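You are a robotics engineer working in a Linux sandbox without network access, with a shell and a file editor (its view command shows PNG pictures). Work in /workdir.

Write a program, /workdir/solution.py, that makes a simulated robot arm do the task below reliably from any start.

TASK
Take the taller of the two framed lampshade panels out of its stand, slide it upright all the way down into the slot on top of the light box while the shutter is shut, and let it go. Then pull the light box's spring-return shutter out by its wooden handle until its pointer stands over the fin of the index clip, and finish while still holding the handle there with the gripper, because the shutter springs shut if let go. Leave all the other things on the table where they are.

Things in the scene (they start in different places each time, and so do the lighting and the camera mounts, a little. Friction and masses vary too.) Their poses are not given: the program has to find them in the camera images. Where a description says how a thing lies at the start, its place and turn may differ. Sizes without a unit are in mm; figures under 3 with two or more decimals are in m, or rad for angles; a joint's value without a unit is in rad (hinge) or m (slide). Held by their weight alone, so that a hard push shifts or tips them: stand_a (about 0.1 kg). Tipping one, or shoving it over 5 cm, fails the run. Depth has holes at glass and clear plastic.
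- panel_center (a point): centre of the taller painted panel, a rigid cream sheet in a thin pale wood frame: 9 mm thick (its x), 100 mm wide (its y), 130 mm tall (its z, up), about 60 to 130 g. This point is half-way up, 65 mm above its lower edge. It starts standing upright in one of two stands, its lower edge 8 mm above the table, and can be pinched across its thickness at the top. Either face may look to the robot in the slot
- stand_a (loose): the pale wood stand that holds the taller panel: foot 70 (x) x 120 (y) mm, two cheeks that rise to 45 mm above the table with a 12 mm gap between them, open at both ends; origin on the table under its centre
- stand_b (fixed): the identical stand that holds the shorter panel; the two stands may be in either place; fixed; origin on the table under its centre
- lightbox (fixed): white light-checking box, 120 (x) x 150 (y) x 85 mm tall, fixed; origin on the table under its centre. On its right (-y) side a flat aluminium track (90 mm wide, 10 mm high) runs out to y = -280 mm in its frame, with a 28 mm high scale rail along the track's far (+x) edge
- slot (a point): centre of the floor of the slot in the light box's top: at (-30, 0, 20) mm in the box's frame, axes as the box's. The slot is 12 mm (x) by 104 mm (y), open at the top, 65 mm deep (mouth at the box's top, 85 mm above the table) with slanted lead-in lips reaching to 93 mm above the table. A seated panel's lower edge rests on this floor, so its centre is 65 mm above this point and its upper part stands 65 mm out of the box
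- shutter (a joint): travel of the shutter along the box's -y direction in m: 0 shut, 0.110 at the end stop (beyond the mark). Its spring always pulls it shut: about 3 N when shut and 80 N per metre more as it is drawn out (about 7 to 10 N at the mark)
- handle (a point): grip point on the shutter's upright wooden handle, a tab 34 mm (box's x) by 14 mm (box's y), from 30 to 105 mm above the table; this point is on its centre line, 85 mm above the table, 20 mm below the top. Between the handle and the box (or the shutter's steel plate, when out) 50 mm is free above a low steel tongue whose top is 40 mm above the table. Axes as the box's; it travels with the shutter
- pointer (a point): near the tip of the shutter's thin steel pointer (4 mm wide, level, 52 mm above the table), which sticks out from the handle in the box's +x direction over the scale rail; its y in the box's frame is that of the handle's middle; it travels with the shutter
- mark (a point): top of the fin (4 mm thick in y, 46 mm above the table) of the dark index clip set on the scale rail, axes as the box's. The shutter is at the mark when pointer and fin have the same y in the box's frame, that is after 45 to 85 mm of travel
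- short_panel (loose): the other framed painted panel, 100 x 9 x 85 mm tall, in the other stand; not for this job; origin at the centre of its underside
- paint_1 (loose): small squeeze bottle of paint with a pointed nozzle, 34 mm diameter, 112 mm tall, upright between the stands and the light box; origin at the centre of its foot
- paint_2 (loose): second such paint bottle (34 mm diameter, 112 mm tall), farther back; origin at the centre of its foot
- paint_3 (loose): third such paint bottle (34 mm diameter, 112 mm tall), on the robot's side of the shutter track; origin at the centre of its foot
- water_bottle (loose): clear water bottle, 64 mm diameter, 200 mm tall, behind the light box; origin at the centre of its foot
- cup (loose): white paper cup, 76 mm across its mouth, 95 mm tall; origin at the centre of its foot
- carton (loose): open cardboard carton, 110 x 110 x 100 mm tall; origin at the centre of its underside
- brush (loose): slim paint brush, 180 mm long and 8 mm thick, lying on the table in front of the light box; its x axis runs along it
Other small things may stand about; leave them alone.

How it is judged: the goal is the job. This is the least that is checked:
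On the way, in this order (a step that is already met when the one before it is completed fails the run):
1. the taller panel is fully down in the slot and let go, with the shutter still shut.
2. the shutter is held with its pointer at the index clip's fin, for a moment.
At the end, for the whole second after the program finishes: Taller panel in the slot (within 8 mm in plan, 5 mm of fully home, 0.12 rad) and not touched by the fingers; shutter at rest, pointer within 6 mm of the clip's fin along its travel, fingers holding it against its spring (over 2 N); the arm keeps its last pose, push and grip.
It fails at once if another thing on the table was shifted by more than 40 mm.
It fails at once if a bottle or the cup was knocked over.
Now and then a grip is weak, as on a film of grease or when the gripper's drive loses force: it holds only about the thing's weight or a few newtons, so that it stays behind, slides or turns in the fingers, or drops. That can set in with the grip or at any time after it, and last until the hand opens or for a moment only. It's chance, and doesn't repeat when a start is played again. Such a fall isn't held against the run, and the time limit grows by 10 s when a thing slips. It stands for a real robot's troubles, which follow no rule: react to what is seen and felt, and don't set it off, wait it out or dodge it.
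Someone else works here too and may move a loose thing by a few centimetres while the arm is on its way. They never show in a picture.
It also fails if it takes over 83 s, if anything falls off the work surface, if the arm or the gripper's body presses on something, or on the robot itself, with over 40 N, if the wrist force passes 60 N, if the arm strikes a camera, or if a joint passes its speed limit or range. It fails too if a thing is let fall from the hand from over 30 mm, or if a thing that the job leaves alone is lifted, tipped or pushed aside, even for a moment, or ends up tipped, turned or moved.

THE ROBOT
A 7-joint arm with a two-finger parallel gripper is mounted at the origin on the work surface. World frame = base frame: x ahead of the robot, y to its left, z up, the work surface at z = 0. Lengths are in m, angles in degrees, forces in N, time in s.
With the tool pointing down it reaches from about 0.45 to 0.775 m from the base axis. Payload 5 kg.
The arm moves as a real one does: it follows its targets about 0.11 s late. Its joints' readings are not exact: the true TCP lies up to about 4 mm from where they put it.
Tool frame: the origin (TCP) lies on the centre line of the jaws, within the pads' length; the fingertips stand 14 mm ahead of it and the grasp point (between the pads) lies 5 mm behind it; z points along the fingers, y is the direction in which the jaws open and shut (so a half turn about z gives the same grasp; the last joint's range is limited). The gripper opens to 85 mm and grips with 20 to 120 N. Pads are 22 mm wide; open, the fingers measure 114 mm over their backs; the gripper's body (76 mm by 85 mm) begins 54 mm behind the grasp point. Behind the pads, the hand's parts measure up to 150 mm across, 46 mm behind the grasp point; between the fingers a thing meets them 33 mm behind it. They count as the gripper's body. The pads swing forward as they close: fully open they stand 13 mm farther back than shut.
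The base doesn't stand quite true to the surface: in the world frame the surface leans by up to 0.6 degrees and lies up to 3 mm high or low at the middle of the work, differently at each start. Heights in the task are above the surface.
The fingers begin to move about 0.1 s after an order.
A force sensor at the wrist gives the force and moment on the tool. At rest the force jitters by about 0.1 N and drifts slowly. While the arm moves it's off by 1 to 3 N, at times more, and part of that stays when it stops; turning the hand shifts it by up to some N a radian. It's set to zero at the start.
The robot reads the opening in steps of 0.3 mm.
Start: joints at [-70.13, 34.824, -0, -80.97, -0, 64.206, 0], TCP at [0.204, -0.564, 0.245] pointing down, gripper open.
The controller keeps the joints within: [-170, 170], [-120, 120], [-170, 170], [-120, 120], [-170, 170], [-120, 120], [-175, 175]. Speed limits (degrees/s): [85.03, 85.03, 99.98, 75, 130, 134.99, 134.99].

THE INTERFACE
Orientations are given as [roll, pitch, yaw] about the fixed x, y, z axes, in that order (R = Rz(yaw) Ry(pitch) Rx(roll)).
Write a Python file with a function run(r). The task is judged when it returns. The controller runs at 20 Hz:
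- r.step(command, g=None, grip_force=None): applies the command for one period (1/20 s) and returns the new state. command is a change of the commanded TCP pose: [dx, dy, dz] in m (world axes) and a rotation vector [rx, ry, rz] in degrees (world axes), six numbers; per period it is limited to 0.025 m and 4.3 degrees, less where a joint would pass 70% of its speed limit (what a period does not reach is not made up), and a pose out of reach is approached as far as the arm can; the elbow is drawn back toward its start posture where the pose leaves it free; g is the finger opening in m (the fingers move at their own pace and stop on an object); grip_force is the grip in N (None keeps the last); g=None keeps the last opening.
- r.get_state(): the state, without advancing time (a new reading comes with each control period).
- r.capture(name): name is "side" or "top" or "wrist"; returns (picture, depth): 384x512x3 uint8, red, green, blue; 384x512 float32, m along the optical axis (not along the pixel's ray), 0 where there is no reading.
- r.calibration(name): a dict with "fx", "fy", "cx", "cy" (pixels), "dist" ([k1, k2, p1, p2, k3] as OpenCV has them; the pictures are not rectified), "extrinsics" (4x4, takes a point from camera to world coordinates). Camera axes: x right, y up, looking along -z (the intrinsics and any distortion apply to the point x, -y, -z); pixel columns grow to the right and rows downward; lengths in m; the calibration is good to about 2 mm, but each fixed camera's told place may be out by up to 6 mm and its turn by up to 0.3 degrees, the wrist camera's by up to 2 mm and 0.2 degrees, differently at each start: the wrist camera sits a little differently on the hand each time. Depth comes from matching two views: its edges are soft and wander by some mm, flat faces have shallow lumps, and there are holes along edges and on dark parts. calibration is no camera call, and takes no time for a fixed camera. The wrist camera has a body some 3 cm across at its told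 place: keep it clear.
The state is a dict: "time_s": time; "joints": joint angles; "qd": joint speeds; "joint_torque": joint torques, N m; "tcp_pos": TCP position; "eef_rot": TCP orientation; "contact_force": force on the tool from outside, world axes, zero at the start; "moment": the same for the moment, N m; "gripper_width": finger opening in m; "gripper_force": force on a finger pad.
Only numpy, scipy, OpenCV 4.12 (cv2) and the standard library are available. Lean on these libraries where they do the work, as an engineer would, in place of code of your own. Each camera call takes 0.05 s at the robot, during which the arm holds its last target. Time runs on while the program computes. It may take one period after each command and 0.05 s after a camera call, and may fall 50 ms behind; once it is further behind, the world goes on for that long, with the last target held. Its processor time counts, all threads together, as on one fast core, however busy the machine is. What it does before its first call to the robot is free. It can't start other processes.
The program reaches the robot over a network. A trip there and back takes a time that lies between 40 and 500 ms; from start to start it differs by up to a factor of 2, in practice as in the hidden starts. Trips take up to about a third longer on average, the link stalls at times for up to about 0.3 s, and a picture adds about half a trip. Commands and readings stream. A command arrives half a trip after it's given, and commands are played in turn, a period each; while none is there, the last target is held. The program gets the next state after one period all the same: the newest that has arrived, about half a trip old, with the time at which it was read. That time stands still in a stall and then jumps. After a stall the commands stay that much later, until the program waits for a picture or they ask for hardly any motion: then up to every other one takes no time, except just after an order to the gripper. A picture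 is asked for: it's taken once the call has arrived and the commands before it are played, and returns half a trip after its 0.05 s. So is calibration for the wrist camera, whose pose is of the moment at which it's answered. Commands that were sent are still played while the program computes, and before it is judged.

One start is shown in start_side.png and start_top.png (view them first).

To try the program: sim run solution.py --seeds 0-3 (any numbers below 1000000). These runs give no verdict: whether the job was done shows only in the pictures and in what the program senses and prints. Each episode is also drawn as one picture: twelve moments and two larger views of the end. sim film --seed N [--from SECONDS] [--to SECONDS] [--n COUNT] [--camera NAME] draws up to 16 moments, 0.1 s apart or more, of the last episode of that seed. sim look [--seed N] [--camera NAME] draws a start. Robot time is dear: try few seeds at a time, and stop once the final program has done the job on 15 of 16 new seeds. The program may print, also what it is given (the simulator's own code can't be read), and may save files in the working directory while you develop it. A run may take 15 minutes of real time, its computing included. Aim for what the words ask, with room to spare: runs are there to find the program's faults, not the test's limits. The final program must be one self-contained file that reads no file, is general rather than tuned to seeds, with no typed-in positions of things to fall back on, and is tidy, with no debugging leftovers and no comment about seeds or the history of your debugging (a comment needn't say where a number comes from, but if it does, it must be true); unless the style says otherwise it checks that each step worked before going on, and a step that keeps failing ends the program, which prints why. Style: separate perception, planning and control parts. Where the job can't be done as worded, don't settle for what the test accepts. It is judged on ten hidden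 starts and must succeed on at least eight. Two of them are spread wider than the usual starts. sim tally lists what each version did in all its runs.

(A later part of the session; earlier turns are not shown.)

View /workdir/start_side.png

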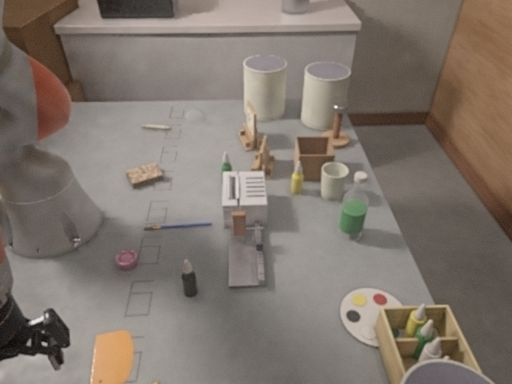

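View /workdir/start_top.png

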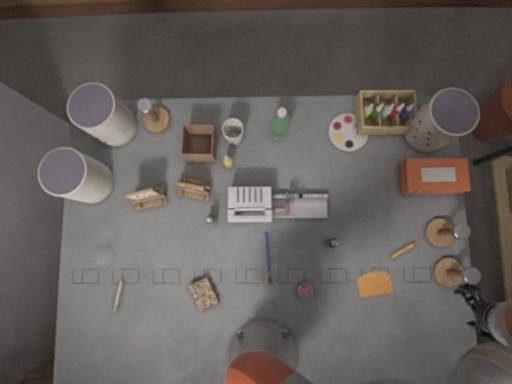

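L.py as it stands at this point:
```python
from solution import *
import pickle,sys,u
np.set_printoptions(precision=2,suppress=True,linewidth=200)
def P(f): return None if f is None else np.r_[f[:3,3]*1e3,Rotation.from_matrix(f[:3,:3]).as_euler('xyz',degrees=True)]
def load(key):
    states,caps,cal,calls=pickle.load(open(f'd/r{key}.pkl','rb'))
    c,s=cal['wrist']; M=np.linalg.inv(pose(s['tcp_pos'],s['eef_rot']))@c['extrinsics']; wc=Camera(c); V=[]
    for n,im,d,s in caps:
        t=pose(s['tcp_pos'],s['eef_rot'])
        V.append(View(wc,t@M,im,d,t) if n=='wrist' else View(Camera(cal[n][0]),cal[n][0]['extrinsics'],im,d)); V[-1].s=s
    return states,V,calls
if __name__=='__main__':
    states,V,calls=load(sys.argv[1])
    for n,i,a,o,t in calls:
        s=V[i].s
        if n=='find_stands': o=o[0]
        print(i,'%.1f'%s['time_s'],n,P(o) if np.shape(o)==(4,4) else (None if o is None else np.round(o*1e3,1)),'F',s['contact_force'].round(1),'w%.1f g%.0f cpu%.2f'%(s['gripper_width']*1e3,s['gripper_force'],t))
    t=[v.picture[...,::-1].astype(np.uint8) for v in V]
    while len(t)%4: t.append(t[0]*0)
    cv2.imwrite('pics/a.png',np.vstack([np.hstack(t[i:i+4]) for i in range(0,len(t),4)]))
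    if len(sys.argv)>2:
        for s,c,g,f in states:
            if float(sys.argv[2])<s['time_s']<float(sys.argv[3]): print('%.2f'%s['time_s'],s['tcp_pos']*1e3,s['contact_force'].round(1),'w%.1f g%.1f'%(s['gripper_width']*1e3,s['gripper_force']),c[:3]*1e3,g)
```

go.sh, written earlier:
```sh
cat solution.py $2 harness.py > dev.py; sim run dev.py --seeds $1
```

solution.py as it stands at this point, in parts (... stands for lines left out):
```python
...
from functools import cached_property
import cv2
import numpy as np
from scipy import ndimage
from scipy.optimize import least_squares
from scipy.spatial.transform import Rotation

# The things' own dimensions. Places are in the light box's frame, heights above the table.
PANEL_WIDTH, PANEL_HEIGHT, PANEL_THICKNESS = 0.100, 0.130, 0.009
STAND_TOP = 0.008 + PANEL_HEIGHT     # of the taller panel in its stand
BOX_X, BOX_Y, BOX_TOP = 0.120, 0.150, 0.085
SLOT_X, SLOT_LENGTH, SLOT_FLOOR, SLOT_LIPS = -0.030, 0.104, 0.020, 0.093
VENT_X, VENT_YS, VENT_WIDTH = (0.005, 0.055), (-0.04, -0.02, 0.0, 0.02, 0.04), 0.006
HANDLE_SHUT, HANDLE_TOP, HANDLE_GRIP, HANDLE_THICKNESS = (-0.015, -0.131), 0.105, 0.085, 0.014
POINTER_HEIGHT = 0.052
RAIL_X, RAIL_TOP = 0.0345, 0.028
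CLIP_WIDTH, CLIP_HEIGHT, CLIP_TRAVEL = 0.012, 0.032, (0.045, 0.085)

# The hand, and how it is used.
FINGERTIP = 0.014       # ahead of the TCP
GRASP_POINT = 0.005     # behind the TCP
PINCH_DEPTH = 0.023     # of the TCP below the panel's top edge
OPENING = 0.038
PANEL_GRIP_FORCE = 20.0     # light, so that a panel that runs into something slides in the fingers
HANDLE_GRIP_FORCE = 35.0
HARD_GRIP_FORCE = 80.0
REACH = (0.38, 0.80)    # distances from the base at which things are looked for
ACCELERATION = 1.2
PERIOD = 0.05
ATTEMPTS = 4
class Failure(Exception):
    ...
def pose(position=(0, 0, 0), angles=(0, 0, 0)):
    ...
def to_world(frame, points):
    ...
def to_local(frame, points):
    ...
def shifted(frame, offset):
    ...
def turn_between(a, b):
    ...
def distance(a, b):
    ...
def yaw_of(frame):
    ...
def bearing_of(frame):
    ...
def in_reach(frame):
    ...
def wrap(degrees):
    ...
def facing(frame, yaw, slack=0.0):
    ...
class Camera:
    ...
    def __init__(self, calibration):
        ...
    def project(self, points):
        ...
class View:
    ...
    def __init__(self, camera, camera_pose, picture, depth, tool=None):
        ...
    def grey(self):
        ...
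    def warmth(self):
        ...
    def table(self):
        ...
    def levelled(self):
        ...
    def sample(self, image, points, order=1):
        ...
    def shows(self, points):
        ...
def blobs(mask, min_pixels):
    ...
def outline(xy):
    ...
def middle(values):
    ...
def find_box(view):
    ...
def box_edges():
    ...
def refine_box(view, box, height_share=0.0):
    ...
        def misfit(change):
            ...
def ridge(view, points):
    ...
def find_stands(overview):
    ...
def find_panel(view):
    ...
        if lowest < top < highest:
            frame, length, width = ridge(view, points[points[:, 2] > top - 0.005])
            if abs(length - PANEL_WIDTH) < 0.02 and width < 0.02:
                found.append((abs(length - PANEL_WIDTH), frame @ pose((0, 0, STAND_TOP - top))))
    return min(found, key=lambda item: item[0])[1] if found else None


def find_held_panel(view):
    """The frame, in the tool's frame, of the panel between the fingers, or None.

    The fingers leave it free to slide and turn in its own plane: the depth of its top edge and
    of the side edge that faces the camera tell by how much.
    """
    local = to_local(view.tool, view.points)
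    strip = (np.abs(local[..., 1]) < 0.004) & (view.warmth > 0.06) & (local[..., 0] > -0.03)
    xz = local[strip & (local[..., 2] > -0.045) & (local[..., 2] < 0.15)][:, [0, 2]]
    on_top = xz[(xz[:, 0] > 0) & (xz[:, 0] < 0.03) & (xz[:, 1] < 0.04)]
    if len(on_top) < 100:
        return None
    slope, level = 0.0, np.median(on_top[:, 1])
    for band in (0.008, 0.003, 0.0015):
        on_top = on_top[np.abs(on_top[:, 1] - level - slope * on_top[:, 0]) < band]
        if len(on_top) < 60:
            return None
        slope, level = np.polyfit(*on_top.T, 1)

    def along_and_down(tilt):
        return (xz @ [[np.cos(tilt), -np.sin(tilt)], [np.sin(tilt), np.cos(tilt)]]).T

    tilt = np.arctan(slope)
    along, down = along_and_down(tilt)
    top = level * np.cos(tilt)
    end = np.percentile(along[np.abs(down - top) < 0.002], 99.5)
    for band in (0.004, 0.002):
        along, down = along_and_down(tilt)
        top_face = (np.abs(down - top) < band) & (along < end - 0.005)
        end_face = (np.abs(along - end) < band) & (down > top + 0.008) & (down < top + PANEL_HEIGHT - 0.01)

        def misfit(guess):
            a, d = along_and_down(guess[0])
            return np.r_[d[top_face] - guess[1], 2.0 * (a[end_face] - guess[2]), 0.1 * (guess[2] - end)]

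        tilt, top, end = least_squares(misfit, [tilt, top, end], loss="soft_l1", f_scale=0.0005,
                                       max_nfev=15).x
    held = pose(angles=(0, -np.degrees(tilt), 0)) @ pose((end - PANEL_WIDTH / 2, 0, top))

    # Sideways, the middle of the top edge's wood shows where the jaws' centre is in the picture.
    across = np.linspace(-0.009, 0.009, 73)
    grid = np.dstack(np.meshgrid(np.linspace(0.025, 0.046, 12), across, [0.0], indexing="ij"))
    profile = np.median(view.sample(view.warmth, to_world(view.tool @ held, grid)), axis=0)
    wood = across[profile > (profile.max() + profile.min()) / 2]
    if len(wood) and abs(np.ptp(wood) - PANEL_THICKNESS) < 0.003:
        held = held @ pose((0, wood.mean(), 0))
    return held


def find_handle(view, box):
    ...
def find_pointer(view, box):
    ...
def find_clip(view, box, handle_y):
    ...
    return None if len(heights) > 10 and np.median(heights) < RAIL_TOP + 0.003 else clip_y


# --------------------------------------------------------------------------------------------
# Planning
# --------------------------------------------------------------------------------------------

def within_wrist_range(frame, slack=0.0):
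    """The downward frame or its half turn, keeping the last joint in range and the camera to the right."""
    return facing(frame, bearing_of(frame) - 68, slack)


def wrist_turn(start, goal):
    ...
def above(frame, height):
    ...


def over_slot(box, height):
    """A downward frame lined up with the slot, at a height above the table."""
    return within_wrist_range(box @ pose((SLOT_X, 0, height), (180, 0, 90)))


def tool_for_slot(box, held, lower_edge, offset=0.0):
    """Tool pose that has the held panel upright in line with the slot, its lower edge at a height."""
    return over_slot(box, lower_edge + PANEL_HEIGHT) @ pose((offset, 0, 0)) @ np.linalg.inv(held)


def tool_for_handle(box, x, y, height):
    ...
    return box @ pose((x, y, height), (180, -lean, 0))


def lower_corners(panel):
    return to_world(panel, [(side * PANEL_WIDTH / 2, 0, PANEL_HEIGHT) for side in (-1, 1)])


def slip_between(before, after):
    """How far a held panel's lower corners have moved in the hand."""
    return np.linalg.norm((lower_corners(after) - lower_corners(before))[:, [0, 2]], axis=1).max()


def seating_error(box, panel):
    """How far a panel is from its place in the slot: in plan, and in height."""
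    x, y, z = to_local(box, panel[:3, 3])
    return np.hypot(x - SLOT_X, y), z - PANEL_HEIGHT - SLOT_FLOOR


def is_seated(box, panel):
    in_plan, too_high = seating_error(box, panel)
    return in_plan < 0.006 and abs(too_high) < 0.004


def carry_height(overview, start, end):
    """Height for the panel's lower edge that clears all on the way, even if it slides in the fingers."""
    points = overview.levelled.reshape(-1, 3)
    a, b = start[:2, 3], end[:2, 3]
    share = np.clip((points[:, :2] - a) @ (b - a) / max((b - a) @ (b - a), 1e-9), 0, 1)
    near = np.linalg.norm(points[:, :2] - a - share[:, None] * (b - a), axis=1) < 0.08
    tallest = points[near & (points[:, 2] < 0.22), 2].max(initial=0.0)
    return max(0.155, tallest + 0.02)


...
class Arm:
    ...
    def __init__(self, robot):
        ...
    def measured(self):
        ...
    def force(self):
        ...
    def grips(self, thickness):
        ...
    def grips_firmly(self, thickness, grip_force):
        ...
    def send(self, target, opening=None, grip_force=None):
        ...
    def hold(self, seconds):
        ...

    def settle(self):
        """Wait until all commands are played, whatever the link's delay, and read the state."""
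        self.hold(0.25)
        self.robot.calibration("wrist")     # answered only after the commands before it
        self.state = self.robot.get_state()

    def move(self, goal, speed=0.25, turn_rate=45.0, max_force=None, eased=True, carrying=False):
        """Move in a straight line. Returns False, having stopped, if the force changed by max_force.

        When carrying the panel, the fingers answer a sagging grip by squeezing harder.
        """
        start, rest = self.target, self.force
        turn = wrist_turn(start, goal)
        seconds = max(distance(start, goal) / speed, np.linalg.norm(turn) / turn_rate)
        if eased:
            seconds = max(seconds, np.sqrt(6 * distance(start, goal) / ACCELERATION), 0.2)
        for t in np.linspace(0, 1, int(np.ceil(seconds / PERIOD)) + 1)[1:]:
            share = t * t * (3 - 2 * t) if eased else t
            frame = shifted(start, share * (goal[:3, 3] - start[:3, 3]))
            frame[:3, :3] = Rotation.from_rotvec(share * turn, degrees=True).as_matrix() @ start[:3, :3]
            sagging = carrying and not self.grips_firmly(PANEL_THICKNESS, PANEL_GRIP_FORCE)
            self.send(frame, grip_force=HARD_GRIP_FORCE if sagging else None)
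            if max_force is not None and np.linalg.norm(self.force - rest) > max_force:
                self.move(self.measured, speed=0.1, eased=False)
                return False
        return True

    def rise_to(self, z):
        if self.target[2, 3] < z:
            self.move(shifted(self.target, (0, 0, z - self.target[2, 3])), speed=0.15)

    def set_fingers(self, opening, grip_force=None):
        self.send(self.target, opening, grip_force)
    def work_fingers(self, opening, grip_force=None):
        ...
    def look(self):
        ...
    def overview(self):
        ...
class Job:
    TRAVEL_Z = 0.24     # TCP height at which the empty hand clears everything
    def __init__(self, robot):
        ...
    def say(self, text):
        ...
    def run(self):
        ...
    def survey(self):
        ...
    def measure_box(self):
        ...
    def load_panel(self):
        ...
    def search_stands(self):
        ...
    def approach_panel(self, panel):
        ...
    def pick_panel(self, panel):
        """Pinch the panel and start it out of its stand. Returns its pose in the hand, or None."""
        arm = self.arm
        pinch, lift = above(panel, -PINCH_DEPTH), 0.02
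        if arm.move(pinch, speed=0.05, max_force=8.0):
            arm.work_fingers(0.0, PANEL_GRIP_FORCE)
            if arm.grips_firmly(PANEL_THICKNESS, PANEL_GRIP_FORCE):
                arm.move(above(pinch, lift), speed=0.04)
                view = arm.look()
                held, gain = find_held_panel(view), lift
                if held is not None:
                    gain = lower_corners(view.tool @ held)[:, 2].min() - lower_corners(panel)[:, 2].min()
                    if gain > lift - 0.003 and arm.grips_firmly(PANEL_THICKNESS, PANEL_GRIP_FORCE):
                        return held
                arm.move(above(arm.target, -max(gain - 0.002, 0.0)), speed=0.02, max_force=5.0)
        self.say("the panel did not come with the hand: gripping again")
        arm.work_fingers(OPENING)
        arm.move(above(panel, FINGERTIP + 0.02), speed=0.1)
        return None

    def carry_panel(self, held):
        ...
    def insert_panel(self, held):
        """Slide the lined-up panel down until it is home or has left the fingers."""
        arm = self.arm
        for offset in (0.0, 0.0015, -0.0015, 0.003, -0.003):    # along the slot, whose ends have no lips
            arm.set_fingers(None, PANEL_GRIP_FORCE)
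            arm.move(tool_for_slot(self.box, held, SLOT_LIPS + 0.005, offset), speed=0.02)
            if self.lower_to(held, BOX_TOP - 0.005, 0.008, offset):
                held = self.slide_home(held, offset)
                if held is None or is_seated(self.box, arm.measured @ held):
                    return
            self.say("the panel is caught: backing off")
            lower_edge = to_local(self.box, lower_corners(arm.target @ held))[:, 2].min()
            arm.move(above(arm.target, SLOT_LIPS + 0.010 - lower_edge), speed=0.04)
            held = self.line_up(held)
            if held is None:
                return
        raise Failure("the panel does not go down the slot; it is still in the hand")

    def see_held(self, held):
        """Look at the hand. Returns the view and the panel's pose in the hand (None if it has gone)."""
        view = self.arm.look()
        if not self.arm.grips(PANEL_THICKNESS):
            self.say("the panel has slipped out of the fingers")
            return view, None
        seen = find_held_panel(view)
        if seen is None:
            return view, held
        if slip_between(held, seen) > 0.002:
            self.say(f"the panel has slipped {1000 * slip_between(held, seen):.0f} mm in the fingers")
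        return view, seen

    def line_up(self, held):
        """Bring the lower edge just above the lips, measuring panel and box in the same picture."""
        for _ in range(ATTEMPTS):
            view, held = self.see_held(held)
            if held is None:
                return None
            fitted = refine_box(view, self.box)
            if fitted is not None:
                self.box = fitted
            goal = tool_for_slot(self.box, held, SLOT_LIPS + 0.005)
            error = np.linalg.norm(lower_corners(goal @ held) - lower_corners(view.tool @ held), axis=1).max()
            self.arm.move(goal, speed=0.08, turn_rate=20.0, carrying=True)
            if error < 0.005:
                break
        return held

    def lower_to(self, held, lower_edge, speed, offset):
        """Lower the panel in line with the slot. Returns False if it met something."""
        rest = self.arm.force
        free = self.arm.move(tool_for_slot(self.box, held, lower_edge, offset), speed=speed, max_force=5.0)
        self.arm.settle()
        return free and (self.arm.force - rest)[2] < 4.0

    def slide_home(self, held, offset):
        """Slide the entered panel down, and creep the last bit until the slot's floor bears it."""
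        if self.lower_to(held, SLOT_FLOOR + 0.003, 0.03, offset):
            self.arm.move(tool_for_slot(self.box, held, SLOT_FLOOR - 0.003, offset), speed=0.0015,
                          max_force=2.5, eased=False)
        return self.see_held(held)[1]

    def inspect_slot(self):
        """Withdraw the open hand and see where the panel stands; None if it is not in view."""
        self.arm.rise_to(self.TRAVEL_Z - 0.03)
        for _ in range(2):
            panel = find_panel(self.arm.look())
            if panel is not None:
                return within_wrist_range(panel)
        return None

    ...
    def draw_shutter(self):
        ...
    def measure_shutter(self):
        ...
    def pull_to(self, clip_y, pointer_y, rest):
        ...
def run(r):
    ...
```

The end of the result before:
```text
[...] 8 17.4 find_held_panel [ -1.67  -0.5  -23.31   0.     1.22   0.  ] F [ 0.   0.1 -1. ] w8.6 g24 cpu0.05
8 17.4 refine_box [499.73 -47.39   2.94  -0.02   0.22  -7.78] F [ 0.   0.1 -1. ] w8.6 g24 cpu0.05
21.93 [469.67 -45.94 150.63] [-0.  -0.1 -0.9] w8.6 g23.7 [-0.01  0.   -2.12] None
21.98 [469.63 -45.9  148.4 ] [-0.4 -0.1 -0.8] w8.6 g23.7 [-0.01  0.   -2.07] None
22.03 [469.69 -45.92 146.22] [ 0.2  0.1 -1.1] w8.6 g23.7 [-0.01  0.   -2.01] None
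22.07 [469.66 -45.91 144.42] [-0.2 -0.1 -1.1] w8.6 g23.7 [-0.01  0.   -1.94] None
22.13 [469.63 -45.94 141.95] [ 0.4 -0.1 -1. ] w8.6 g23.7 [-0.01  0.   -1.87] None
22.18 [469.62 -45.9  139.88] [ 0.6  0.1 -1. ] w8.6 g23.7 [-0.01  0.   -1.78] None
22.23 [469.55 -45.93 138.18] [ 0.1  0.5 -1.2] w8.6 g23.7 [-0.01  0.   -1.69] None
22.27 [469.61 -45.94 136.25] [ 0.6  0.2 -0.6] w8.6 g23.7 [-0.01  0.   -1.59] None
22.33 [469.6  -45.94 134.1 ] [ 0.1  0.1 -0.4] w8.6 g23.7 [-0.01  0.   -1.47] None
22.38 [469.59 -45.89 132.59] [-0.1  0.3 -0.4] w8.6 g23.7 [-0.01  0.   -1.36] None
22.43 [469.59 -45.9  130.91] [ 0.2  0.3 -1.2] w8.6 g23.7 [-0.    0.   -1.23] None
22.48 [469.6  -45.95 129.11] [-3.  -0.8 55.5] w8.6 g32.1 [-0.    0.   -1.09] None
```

```bash
cd /workdir; python3 - <<'E'
s=open('solution.py').read()
def rep(a,b):
    global s
    assert s.count(a)==1,(a,s.count(a)); s=s.replace(a,b)
rep("# light, so that a panel that runs into something slides in the fingers","# light, so that a panel that catches with a corner turns in the fingers")
rep('''def find_held_panel(view):''','''def find_held_panel(view, sideways=0.0):''')
rep('''    of the side edge that faces the camera tell by how much.
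''','''    of the side edge that faces the camera tell by how much. `sideways` is the last known y.
''')
rep('''        held = held @ pose((0, wood.mean(), 0))
    return held
''','''        sideways = wood.mean()
    return held @ pose((0, sideways, 0))
''')
rep("seen = find_held_panel(view)\n","seen = find_held_panel(view, held[1, 3])\n")
rep('''def within_wrist_range(''','''# Stages of the way down the slot: height of the panel's lower edge, and speed. The arm is stiff and
# answers late, so it creeps where it may touch, and the stages shorten in case the panel has slipped.
HOVER = SLOT_LIPS + 0.005
CREEP = 0.004
DESCENT = ((BOX_TOP + 0.004, 0.015), (BOX_TOP - 0.005, CREEP), (SLOT_FLOOR + 0.030, 0.03),
           (SLOT_FLOOR + 0.012, 0.025), (SLOT_FLOOR + 0.002, CREEP), (SLOT_FLOOR - 0.003, 0.0015))


def within_wrist_range(''')
s=s.replace("SLOT_LIPS + 0.005, offset","HOVER, offset").replace("held, SLOT_LIPS + 0.005)","held, HOVER)")
rep('''def slip_between(''','''def lower_edge(box, panel):
    """Height of a panel's lowest corner above the table."""
    return to_local(box, lower_corners(panel))[:, 2].min()


def slip_between(''')
rep("def tool_for_slot(box, held, lower_edge, offset=0.0):","def tool_for_slot(box, held, height, offset=0.0):")
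rep("over_slot(box, lower_edge + PANEL_HEIGHT)","over_slot(box, height + PANEL_HEIGHT)")
a=s.index("def seating_error"); b=s.index("def carry_height")
s=s[:a]+'''def is_seated(box, panel):
    x, y, z = to_local(box, panel[:3, 3])
    return np.hypot(x - SLOT_X, y) < 0.006 and abs(z - PANEL_HEIGHT - SLOT_FLOOR) < 0.004


'''+s[b:]
rep("speed=0.02, max_force=5.0)","speed=CREEP, max_force=3.0)")
rep('''            arm.move(tool_for_slot(self.box, held, HOVER, offset), speed=0.02)
            if self.lower_to(held, BOX_TOP - 0.005, 0.008, offset):
                held = self.slide_home(held, offset)
                if held is None or is_seated(self.box, arm.measured @ held):
                    return
            self.say("the panel is caught: backing off")
            lower_edge = to_local(self.box, lower_corners(arm.target @ held))[:, 2].min()
            arm.move(above(arm.target, SLOT_LIPS + 0.010 - lower_edge), speed=0.04)
''','''            held = self.slide_down(held, offset)
            if held is None or is_seated(self.box, arm.measured @ held):
                return
            self.say("the panel is caught: backing off")
            arm.move(above(arm.target, HOVER - lower_edge(self.box, arm.target @ held)), speed=0.04)
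''')
rep('''            error = np.linalg.norm(lower_corners(goal @ held) - lower_corners(view.tool @ held), axis=1).max()
            self.arm.move(goal, speed=0.08, turn_rate=20.0, carrying=True)
            if error < 0.005:
''','''            error = np.abs(lower_corners(goal @ held) - lower_corners(view.tool @ held)).max(axis=0)
            self.arm.move(goal, speed=0.08, turn_rate=20.0, carrying=True)
            if np.all(error < (0.004, 0.004, 0.025)):
''')
a=s.index("    def lower_to"); b=s.index("    def inspect_slot")
s=s[:a]+'''    def slide_down(self, held, offset):
        """Lower the panel stage by stage until something bears it. Returns its pose in the hand, or None."""
        arm = self.arm
        for height, speed in DESCENT:
            if lower_edge(self.box, arm.target @ held) < height:
                continue
            rest, limit = arm.force, 5.0 if speed > CREEP else 3.0
            free = arm.move(tool_for_slot(self.box, held, height, offset), speed=speed, max_force=limit)
            view, held = self.see_held(held)
            if (held is None or not free or (arm.force - rest)[2] > limit
                    or lower_edge(self.box, view.tool @ held) > height + 0.0025):
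                break
        return held

'''+s[b:]
rep("max_force=None, eased=True, carrying=False):","max_force=None, carrying=False):")
rep('''        When carrying the panel,''','''        A creep keeps its speed throughout; for other moves the speeds are means.
        When carrying the panel,''')
rep('''        if eased:
            seconds''','''        eased = speed > CREEP
        if eased:
            seconds''')
rep("                self.move(self.measured, speed=0.1, eased=False)\n","                self.retreat()\n")
rep('''    def rise_to(''','''    def retreat(self):
        """Go back at once to where the arm was last seen, undoing the commands still on their way."""
        start, goal = self.target, self.measured
        for share in np.linspace(0, 1, int(distance(start, goal) / 0.005) + 2)[1:]:
            self.send(shifted(start, share * (goal[:3, 3] - start[:3, 3])))

    def rise_to(''')
rep('''def find_held_panel''','''def find_held_panel''')
open('solution.py','w').write(s)
E
cat > inj.py <<'E'
_cnt=[0]; _mv=Arm.move; _sd=Job.slide_down
def _slide(self,held,offset):
    _cnt[0]+=1
    if _cnt[0]==1: offset-=0.005
    return _sd(self,held,offset)
Job.slide_down=_slide
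DESCENT=DESCENT[:4]+((SLOT_FLOOR-0.006,CREEP),)+DESCENT[5:]
_pick=Job.pick_panel; _pc=[0]
def _p(self,panel):
    _pc[0]+=1
    if _pc[0]==1:
        global find_held_panel
        f=find_held_panel
        find_held_panel=lambda v,*a: f(v,*a)@pose((0,0,.005))
        o=_pick(self,panel); find_held_panel=f; return o
    return _pick(self,panel)
Job.pick_panel=_p
_pt=Job.pull_to; _tc=[0]
def _q(self,*a):
    _tc[0]+=1; o=_pt(self,*a); return o and _tc[0]>1
Job.pull_to=_q
E
sh go.sh 9-10 inj.py
```

```text
seed 9: ran (58.33 s)
  peaks (forces smoothed over 0.04 s; joint_speed as a share of its limit): {'wrist_N': 47.89, 'joint_speed': 0.63}
  printed:
    [ 12.7 s] the panel did not come with the hand: gripping again
    [ 26.4 s] the panel has slipped 13 mm in the fingers
    [ 27.4 s] the panel has slipped 13 mm in the fingers
    [ 27.4 s] the panel is caught: backing off
    [ 42.3 s] the panel is seated and let go
    [ 49.3 s] the pointer is 0.6 mm from the fin, held against 7.4 N
    [ 49.3 s] the shutter is not held at the clip: gripping again
    [ 57.0 s] the pointer is 0.5 mm from the fin, held against 7.2 N
    key 0.37510
seed 10: ran (55.76 s, 0.1 s of it while the program computed)
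  peaks (forces smoothed over 0.04 s; joint_speed as a share of its limit): {'wrist_N': 45.22, 'joint_speed': 0.56}
  printed:
    [ 12.2 s] the panel did not come with the hand: gripping again
    [ 23.9 s] the panel is caught: backing off
    [ 37.8 s] the panel is seated and let go
    [ 45.4 s] the pointer is 1.2 mm from the fin, held against 9.7 N
    [ 45.4 s] the shutter is not held at the clip: gripping again
    [ 54.4 s] the pointer is 1.4 mm from the fin, held against 10.0 N
    key 0.40168
seed 9 drawn, picture: /workdir/pics/film_30_9.png
seed 10 drawn, picture: /workdir/pics/film_30_10.png
2 run
```

```bash
cd /workdir; python3 L.py 0.37510 24.5 28 | grep -v "0.   0.   0." | awk 'NR<32 || NR%2==0'; python3 - <<'E'
from L import *
for k in('0.37510','0.40168'):
    st,V,c=load(k); print(k,[(round(float(s['time_s']),2),s['contact_force'].round()) for s,*_ in st if np.linalg.norm(s['contact_force'])>22])
E
```

View /workdir/pics/a.png

```text
0 0.3 find_box [ 588.11 -137.57   -1.91   -0.22    0.35    4.89] F [ 0. -0.  0.] w85.5 g0 cpu0.03
0 0.3 find_stands [ 497.61  328.53  134.58 -179.69    0.27   85.79] F [ 0. -0.  0.] w85.5 g0 cpu0.12
1 3.1 find_box [ 580.98 -139.61    2.67   -0.53    0.4     6.36] F [-0.1 -0.4 -0.1] w85.5 g0 cpu0.02
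1 3.1 refine_box [ 580.2  -141.92    2.55   -0.53    0.4     6.47] F [-0.1 -0.4 -0.1] w85.5 g0 cpu0.05
2 5.5 find_panel [ 492.44  318.75  139.42 -179.73    0.47   90.3 ] F [-0.3 -0.5 -0.1] w37.9 g0 cpu0.04
3 6.6 find_panel [ 492.09  318.17  139.45 -179.75    0.46   90.38] F [-0.3 -0.4 -0.1] w37.9 g0 cpu0.03
4 9.4 find_held_panel [ -1.12   0.   -23.05   0.    -0.25   0.  ] F [-0.2 -0.5 -1.2] w8.6 g25 cpu0.04
5 14.6 find_panel [ 490.66  314.85  139.59 -179.75    0.46   90.61] F [-0.1 -0.4 -0.1] w37.9 g0 cpu0.04
6 17.5 find_held_panel [ -1.18   0.   -22.91   0.    -0.16   0.  ] F [-0.1 -0.5 -1.4] w8.6 g24 cpu0.04
7 20.8 find_held_panel [ -1.07   1.38 -22.89   0.    -0.27   0.  ] F [-0.2 -0.3 -1.2] w8.6 g24 cpu0.03
7 20.8 refine_box [ 580.38 -141.89    2.55   -0.53    0.4     6.48] F [-0.2 -0.3 -1.2] w8.6 g24 cpu0.04
8 22.2 find_held_panel [ -1.21   1.5  -22.85   0.    -0.07   0.  ] F [-0.2 -0.4 -1.2] w8.6 g24 cpu0.03
8 22.2 refine_box [ 580.41 -141.65    2.55   -0.53    0.4     6.4 ] F [-0.2 -0.4 -1.2] w8.6 g24 cpu0.04
9 23.6 find_held_panel [ -1.15   1.5  -22.98   0.    -0.36   0.  ] F [-0.2 -0.4 -1.2] w8.6 g24 cpu0.05
10 26.4 find_held_panel [  1.2    1.5  -23.23   0.    -6.56   0.  ] F [-0.1 -1.2  1.2] w8.6 g24 cpu0.03
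11 27.4 find_held_panel [  4.07   1.38 -25.29   0.   -12.5    0.  ] F [-0.3 -0.3 -1.1] w8.6 g24 cpu0.04
12 28.6 find_held_panel [  4.33   1.5  -25.23   0.   -12.43   0.  ] F [-0.1 -0.3 -1.2] w8.6 g24 cpu0.03
12 28.6 refine_box [ 580.29 -141.81    2.55   -0.53    0.4     6.36] F [-0.1 -0.3 -1.2] w8.6 g24 cpu0.04
13 29.6 find_held_panel [  4.39   1.5  -25.22   0.   -12.44   0.  ] F [-0.2 -0.1 -1. ] w8.6 g24 cpu0.04
13 29.6 refine_box [ 580.31 -141.62    2.55   -0.53    0.4     6.38] F [-0.2 -0.1 -1. ] w8.6 g24 cpu0.05
14 31.0 find_held_panel [  4.36   1.5  -25.23   0.   -12.49   0.  ] F [-0.2 -0.3 -0.9] w8.6 g24 cpu0.04
15 33.8 find_held_panel [  4.18   1.5  -25.26   0.   -12.49   0.  ] F [-0.1 -0.5 -1.1] w8.6 g24 cpu0.03
16 35.3 find_held_panel [  4.38   1.38 -25.24   0.   -12.4    0.  ] F [-0.1 -0.3 -1. ] w8.6 g24 cpu0.04
17 36.7 find_held_panel [  4.78   1.38 -25.12   0.   -12.43   0.  ] F [-0.1 -0.2 -0.9] w8.6 g24 cpu0.04
18 40.5 find_held_panel [  4.7    1.38 -25.13   0.   -12.34   0.  ] F [-0.2 -0.5  2. ] w8.6 g24 cpu0.04
19 42.3 find_panel [ 551.01 -145.52  152.84 -179.56    0.5    96.51] F [-0.2 -0.3 -0. ] w37.9 g0 cpu0.03
20 44.9 find_handle [ -15.1 -131.5] F [-0.5  1.1 -0.1] w37.9 g0 cpu0.02
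20 44.9 find_clip -179.2 F [-0.5  1.1 -0.1] w37.9 g0 cpu0.01
21 49.3 find_pointer -179.8 F [-4.1  8.1  3.8] w13.5 g37 cpu0.01
22 52.5 find_handle [ -14.9 -131.5] F [-0.6  1.  -0.1] w37.9 g0 cpu0.02
22 52.5 find_clip -179.0 F [-0.6  1.  -0.1] w37.9 g0 cpu0.01
23 57.0 find_pointer -179.6 F [-3.9  8.2  3. ] w13.5 g37 cpu0.01
24.57 [ 552.7  -139.19  195.9 ] [-0.1 -0.5 -1.3] w8.6 g23.5 [-0.  -0.  -0.2] None
24.68 [ 552.68 -139.19  195.53] [-0.2 -0.4 -1.1] w8.6 g23.5 [-0.  -0.  -0.2] None
24.77 [ 552.71 -139.2   195.15] [-0.1 -0.2 -1. ] w8.6 g23.5 [-0.  -0.  -0.2] None
24.88 [ 552.69 -139.21  194.71] [-0.1 -0.4 -0.4] w8.6 g23.6 [-0.  -0.  -0.2] None
24.98 [ 552.75 -139.22  194.37] [-0.1 -0.5 -0.2] w8.6 g23.5 [-0.  -0.  -0.2] None
25.07 [ 552.7  -139.2   194.07] [-0.1 -0.5 -0.1] w8.6 g23.5 [-0.  -0.  -0.2] None
25.16 [ 552.73 -139.24  193.74] [-0.1 -0.3 -0.1] w8.6 g23.5 [-0.  -0.  -0.2] None
25.27 [ 552.75 -139.25  193.31] [-0.3 -0.8  0.1] w8.6 g23.5 [-0.  -0.  -0.2] None
25.37 [ 552.73 -139.26  192.91] [-0.2 -0.7  0.4] w8.6 g23.5 [-0.  -0.  -0.2] None
25.47 [ 552.71 -139.26  192.5 ] [-0.1 -0.7  0.4] w8.6 g23.5 [-0.  -0.  -0.2] None
25.52 [ 552.68 -139.24  192.25] [-0.  -0.8  0.3] w8.6 g23.5 [-0.  -0.  -0.2] None
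25.68 [ 552.75 -139.28  191.74] [-0.  -1.   0.5] w8.6 g23.5 [-0.  -0.  -0.2] None
25.77 [ 552.74 -139.3   191.41] [-0.1 -1.   0.6] w8.6 g23.5 [-0.  -0.  -0.2] None
25.88 [ 552.72 -139.29  190.98] [-0.2 -1.   0.8] w8.6 g23.5 [-0.  -0.  -0.2] None
25.98 [ 552.73 -139.32  190.61] [-0.1 -0.9  0.9] w8.6 g23.5 [0. 0. 0.] None
26.07 [ 552.76 -139.31  190.27] [-0.1 -1.2  1. ] w8.6 g23.5 [0. 0. 0.] None
26.18 [ 552.75 -139.35  189.84] [ 0.1 -1.   0.9] w8.6 g23.5 [0. 0. 0.] None
26.52 [ 552.74 -139.35  189.75] [-0.2 -1.1  1.2] w8.6 g23.5 [-0.   -0.01 -0.57] None
26.62 [ 552.72 -139.32  189.68] [-0.2 -1.2  1.4] w8.6 g23.6 [-0.01 -0.02 -1.2 ] None
26.72 [ 552.73 -139.44  189.07] [-0.3 -1.4  1.3] w8.6 g23.5 [-0.01 -0.03 -1.67] None
26.82 [ 552.86 -139.54  187.43] [-0.4 -6.2 20.8] w8.6 g26.6 [-0.01 -0.03 -1.98] None
26.92 [ 553.47 -140.61  185.63] [ -2.  -19.2  45.5] w8.6 g30.7 [ 0.07 -0.05  3.77] None
27.02 [ 553.91 -141.16  183.37] [  1.3 -17.5  39.3] w8.6 g30.0 [0. 0. 0.] None
27.12 [ 552.85 -139.64  185.71] [-0.3 -0.4 -0.7] w8.6 g23.7 [0. 0. 0.] None
27.47 [ 552.75 -139.54  187.36] [-0.1 -0.4 -1.1] w8.6 g23.7 [0.   0.02 0.41] None
27.57 [ 552.79 -139.53  187.35] [-0.2 -0.4 -1.2] w8.6 g23.7 [0.   0.09 1.76] None
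27.66 [ 552.72 -139.5   187.66] [-0.2 -0.4 -1.6] w8.6 g23.7 [0.   0.13 2.56] None
27.77 [ 552.72 -139.39  190.12] [-0.1 -0.2 -1.7] w8.6 g23.7 [0.   0.14 2.83] None
27.87 [ 552.74 -139.09  194.41] [-0.5 -0.2 -1.9] w8.6 g23.7 [0.   0.13 2.56] None
27.96 [ 552.77 -138.92  199.22] [-0.8 -0.7 -1.5] w8.6 g23.7 [0.   0.09 1.76] None
0.37510 [(26.86, array([ -2., -12.,  33.])), (26.92, array([ -2., -19.,  46.])), (26.96, array([  0., -19.,  43.])), (27.02, array([  1., -18.,  39.])), (40.04, array([-4.,  4., 22.])), (40.09, array([-5.,  5., 28.])), (40.14, array([-5.,  4., 24.]))]
0.40168 [(35.67, array([-4., -0., 29.])), (35.72, array([-5., -0., 37.])), (35.77, array([-6., -0., 45.])), (35.81, array([-6., -1., 46.]))]
```

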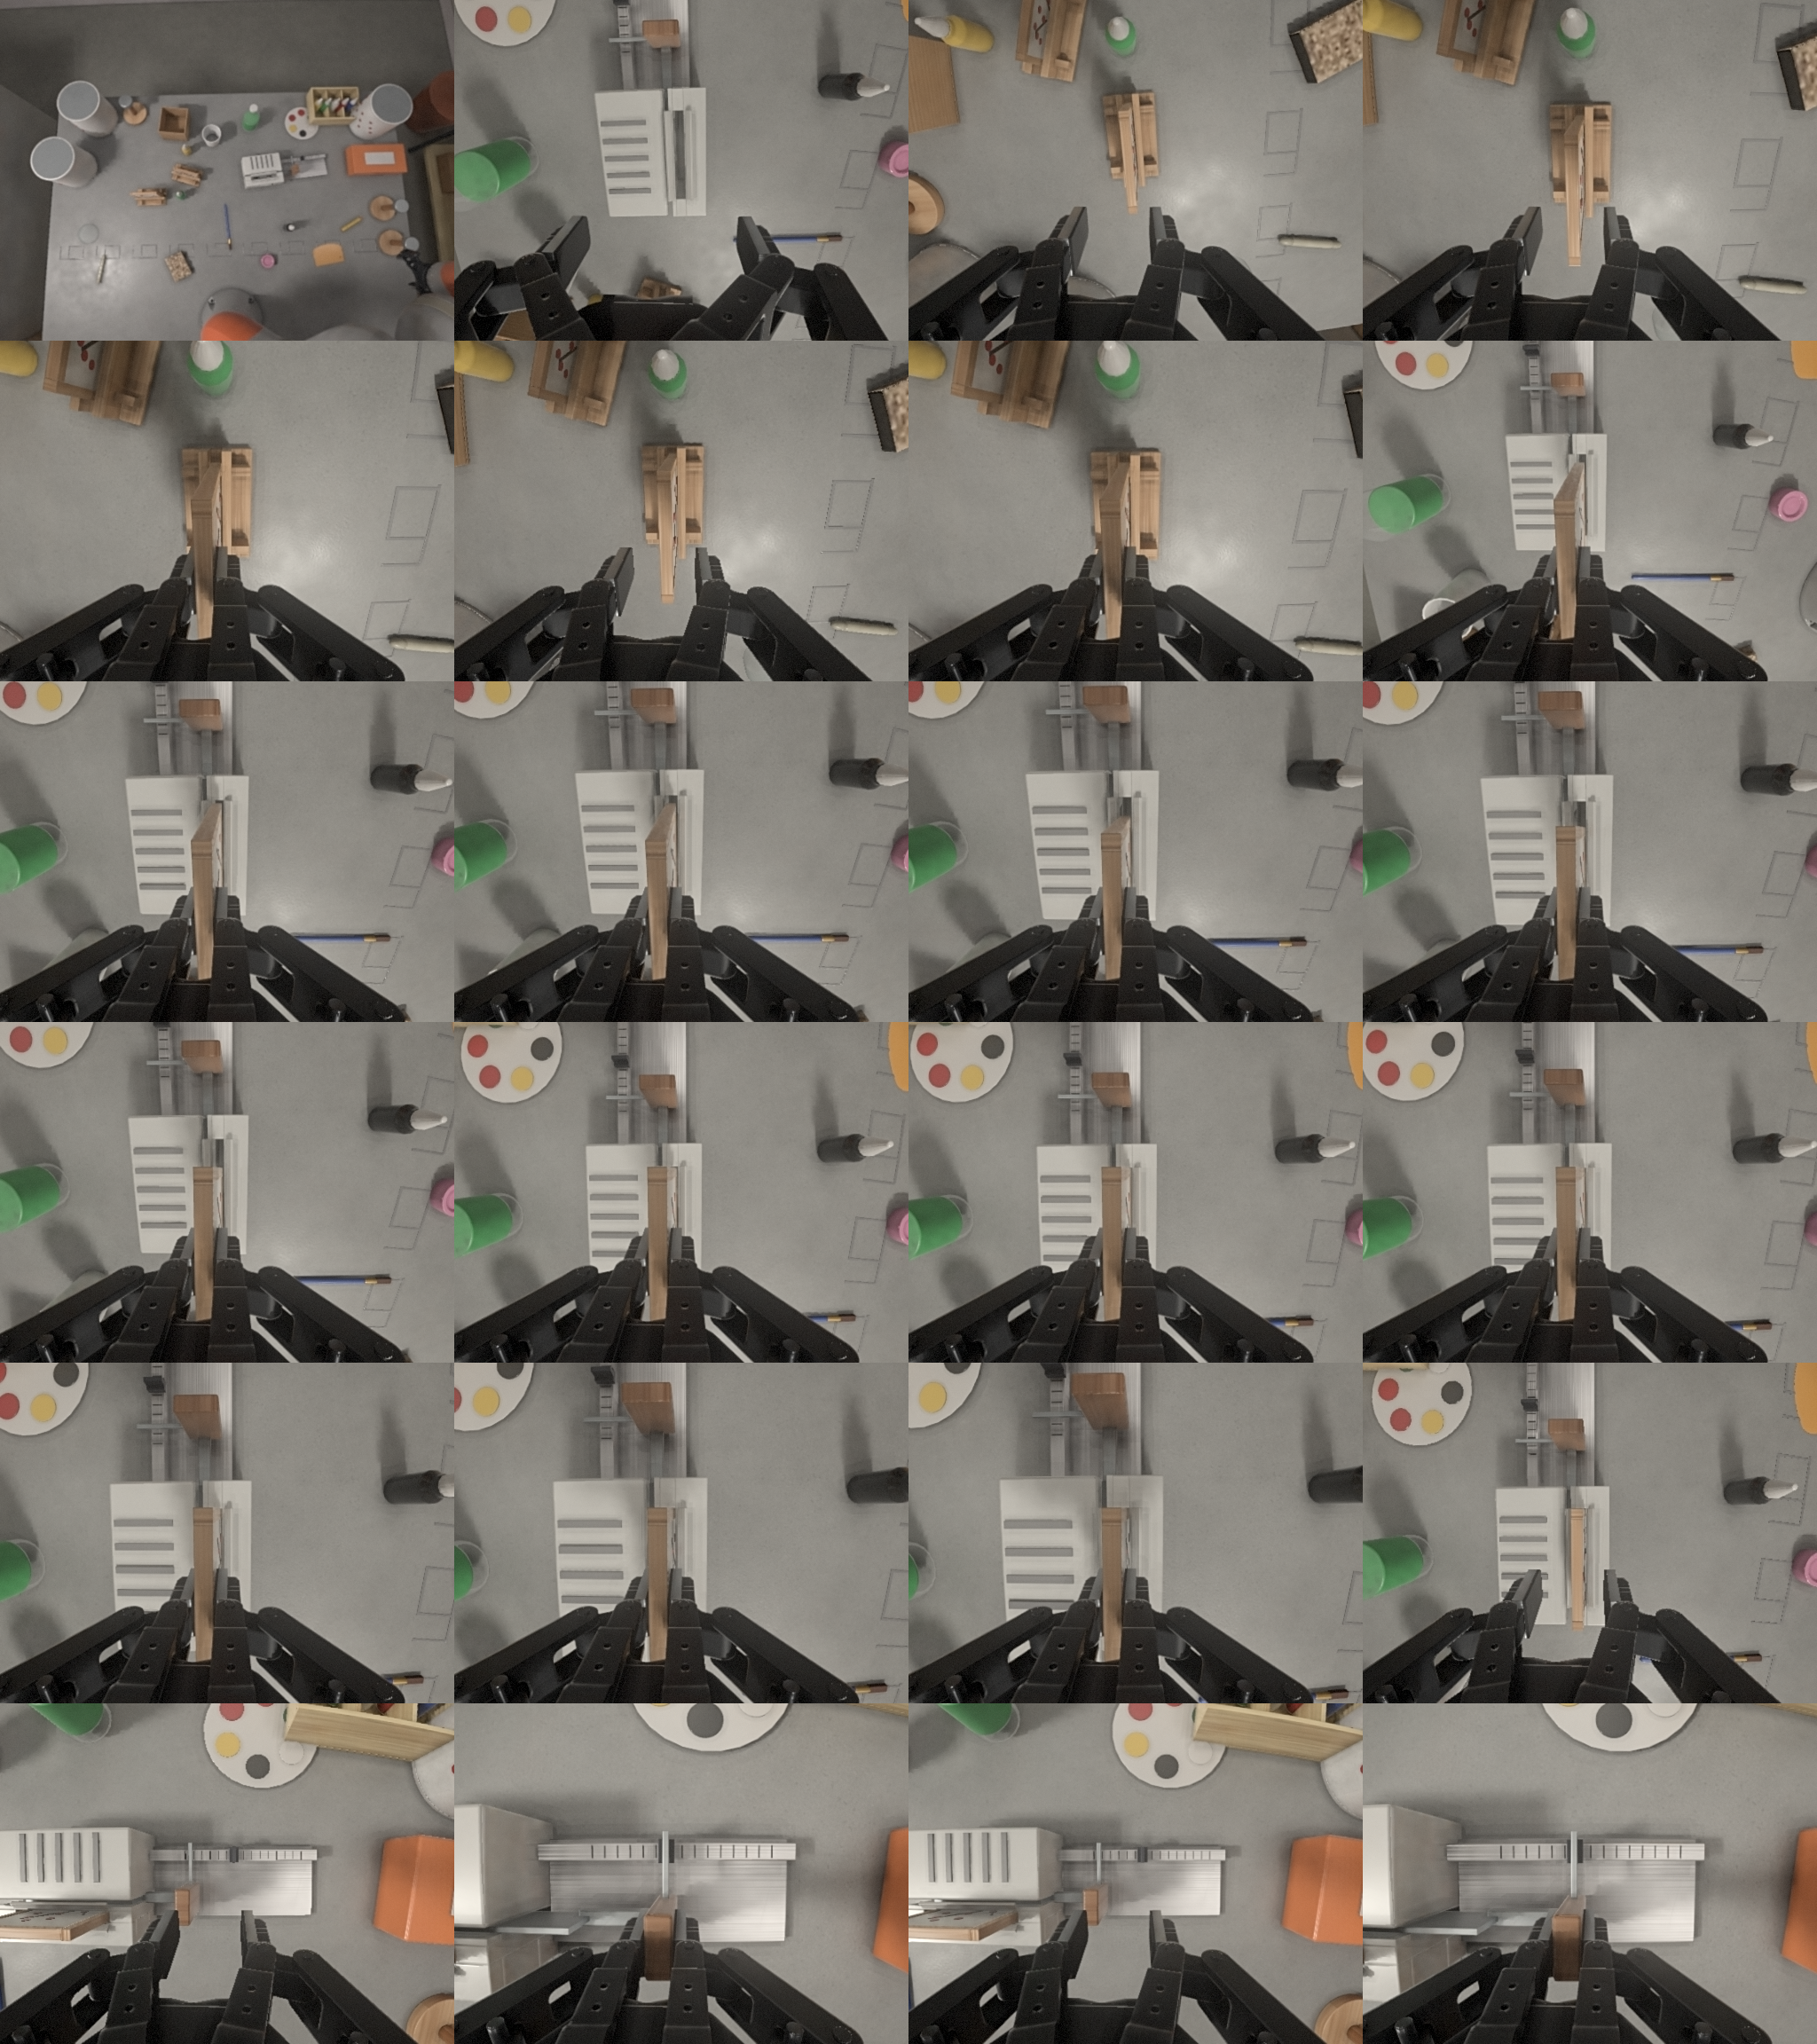

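```bash
cd /workdir; python3 - <<'E'
s=open('solution.py').read()
def rep(a,b):
    global s
    assert s.count(a)==1,(a,s.count(a)); s=s.replace(a,b)
rep("CREEP = 0.004","CREEP = 0.003")
rep("(BOX_TOP + 0.004, 0.015), (BOX_TOP - 0.005, CREEP)","(BOX_TOP + 0.003, 0.015), (BOX_TOP - 0.004, CREEP)")
rep("(SLOT_FLOOR + 0.012, 0.025)","(SLOT_FLOOR + 0.010, 0.025)")
rep('''            arm.move(above(arm.target, HOVER - lower_edge(self.box, arm.target @ held)), speed=0.04)
''','''            rise = HOVER - lower_edge(self.box, arm.target @ held)
            arm.move(shifted(arm.target, rise * self.box[:3, 2]), speed=0.04)
''')
rep('''            if (held is None or not free or (arm.force - rest)[2] > limit
                    or lower_edge(self.box, view.tool @ held) > height + 0.0025):
                break
''','''            if held is None or not free or (arm.force - rest)[2] > limit:
                break
            if not has_entered(self.box, view.tool @ held, height, offset):
                break
''')
rep('''def is_seated(''','''def has_entered(box, panel, height, offset):
    """Whether both lower corners are in line with the slot, and down to a height."""
    _, y, z = to_local(box, lower_corners(panel)).T
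    return abs(y.mean()) < abs(offset) + 0.003 and z.max() < height + 0.0025


def is_seated(''')
rep("SLOT_X, SLOT_LENGTH, SLOT_FLOOR, SLOT_LIPS = -0.030, 0.104, 0.020, 0.093","SLOT_X, SLOT_FLOOR, SLOT_LIPS = -0.030, 0.020, 0.093")
open('solution.py','w').write(s)
E
sh go.sh 11-18 | grep -v -e printed -e drawn
```

```text
seed 11: ran (36.03 s, 0.05 s of it while the program computed)
  peaks (forces smoothed over 0.04 s; joint_speed as a share of its limit): {'wrist_N': 11.19, 'joint_speed': 0.56}
    [ 27.8 s] the panel is seated and let go
    [ 34.7 s] the pointer is 1.0 mm from the fin, held against 7.4 N
    key 0.35865
seed 12: ran (36.39 s)
  peaks (forces smoothed over 0.04 s; joint_speed as a share of its limit): {'wrist_N': 13.44, 'joint_speed': 0.55}
    [ 27.3 s] the panel is seated and let go
    [ 35.0 s] the pointer is 0.3 mm from the fin, held against 9.7 N
    key 0.36806
seed 13: ran (39.5 s)
  peaks (forces smoothed over 0.04 s; joint_speed as a share of its limit): {'wrist_N': 8.14, 'joint_speed': 0.53}
    [  9.0 s] the panel did not come with the hand: gripping again
    [ 31.5 s] the panel is seated and let go
    [ 38.2 s] the pointer is 1.0 mm from the fin, held against 7.3 N
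    key 0.39792
seed 14: ran (36.84 s, 0.05 s of it while the program computed)
  peaks (forces smoothed over 0.04 s; joint_speed as a share of its limit): {'wrist_N': 11.7, 'joint_speed': 0.56}
    [ 28.0 s] the panel is seated and let go
    [ 35.5 s] the pointer is 0.4 mm from the fin, held against 8.5 N
    key 0.38199
seed 15: ran (36.36 s, 0.05 s of it while the program computed)
  peaks (forces smoothed over 0.04 s; joint_speed as a share of its limit): {'wrist_N': 18.97, 'joint_speed': 0.54}
    [ 26.6 s] the panel is seated and let go
    [ 35.0 s] the pointer is 0.0 mm from the fin, held against 9.9 N
    key 0.36170
seed 16: ran (46.88 s, 0.06 s of it while the program computed)
  peaks (forces smoothed over 0.04 s; joint_speed as a share of its limit): {'wrist_N': 17.56, 'joint_speed': 0.53}
    [ 14.8 s] the panel did not come with the hand: gripping again
    [ 37.3 s] the panel is seated and let go
    [ 45.5 s] the pointer is 0.1 mm from the fin, held against 10.3 N
    key 0.36926
seed 17: ran (35.38 s, 0.05 s of it while the program computed)
  peaks (forces smoothed over 0.04 s; joint_speed as a share of its limit): {'wrist_N': 10.23, 'joint_speed': 0.7}
    [ 26.8 s] the panel is seated and let go
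    [ 34.0 s] the pointer is 0.0 mm from the fin, held against 9.1 N
    key 0.39180
seed 18: ran (35.64 s, 0.07 s of it while the program computed)
  peaks (forces smoothed over 0.04 s; joint_speed as a share of its limit): {'wrist_N': 9.99, 'joint_speed': 0.56}
    [ 27.1 s] the panel is seated and let go
    [ 34.3 s] the pointer is 0.6 mm from the fin, held against 8.4 N
    key 0.36692
8 run
```

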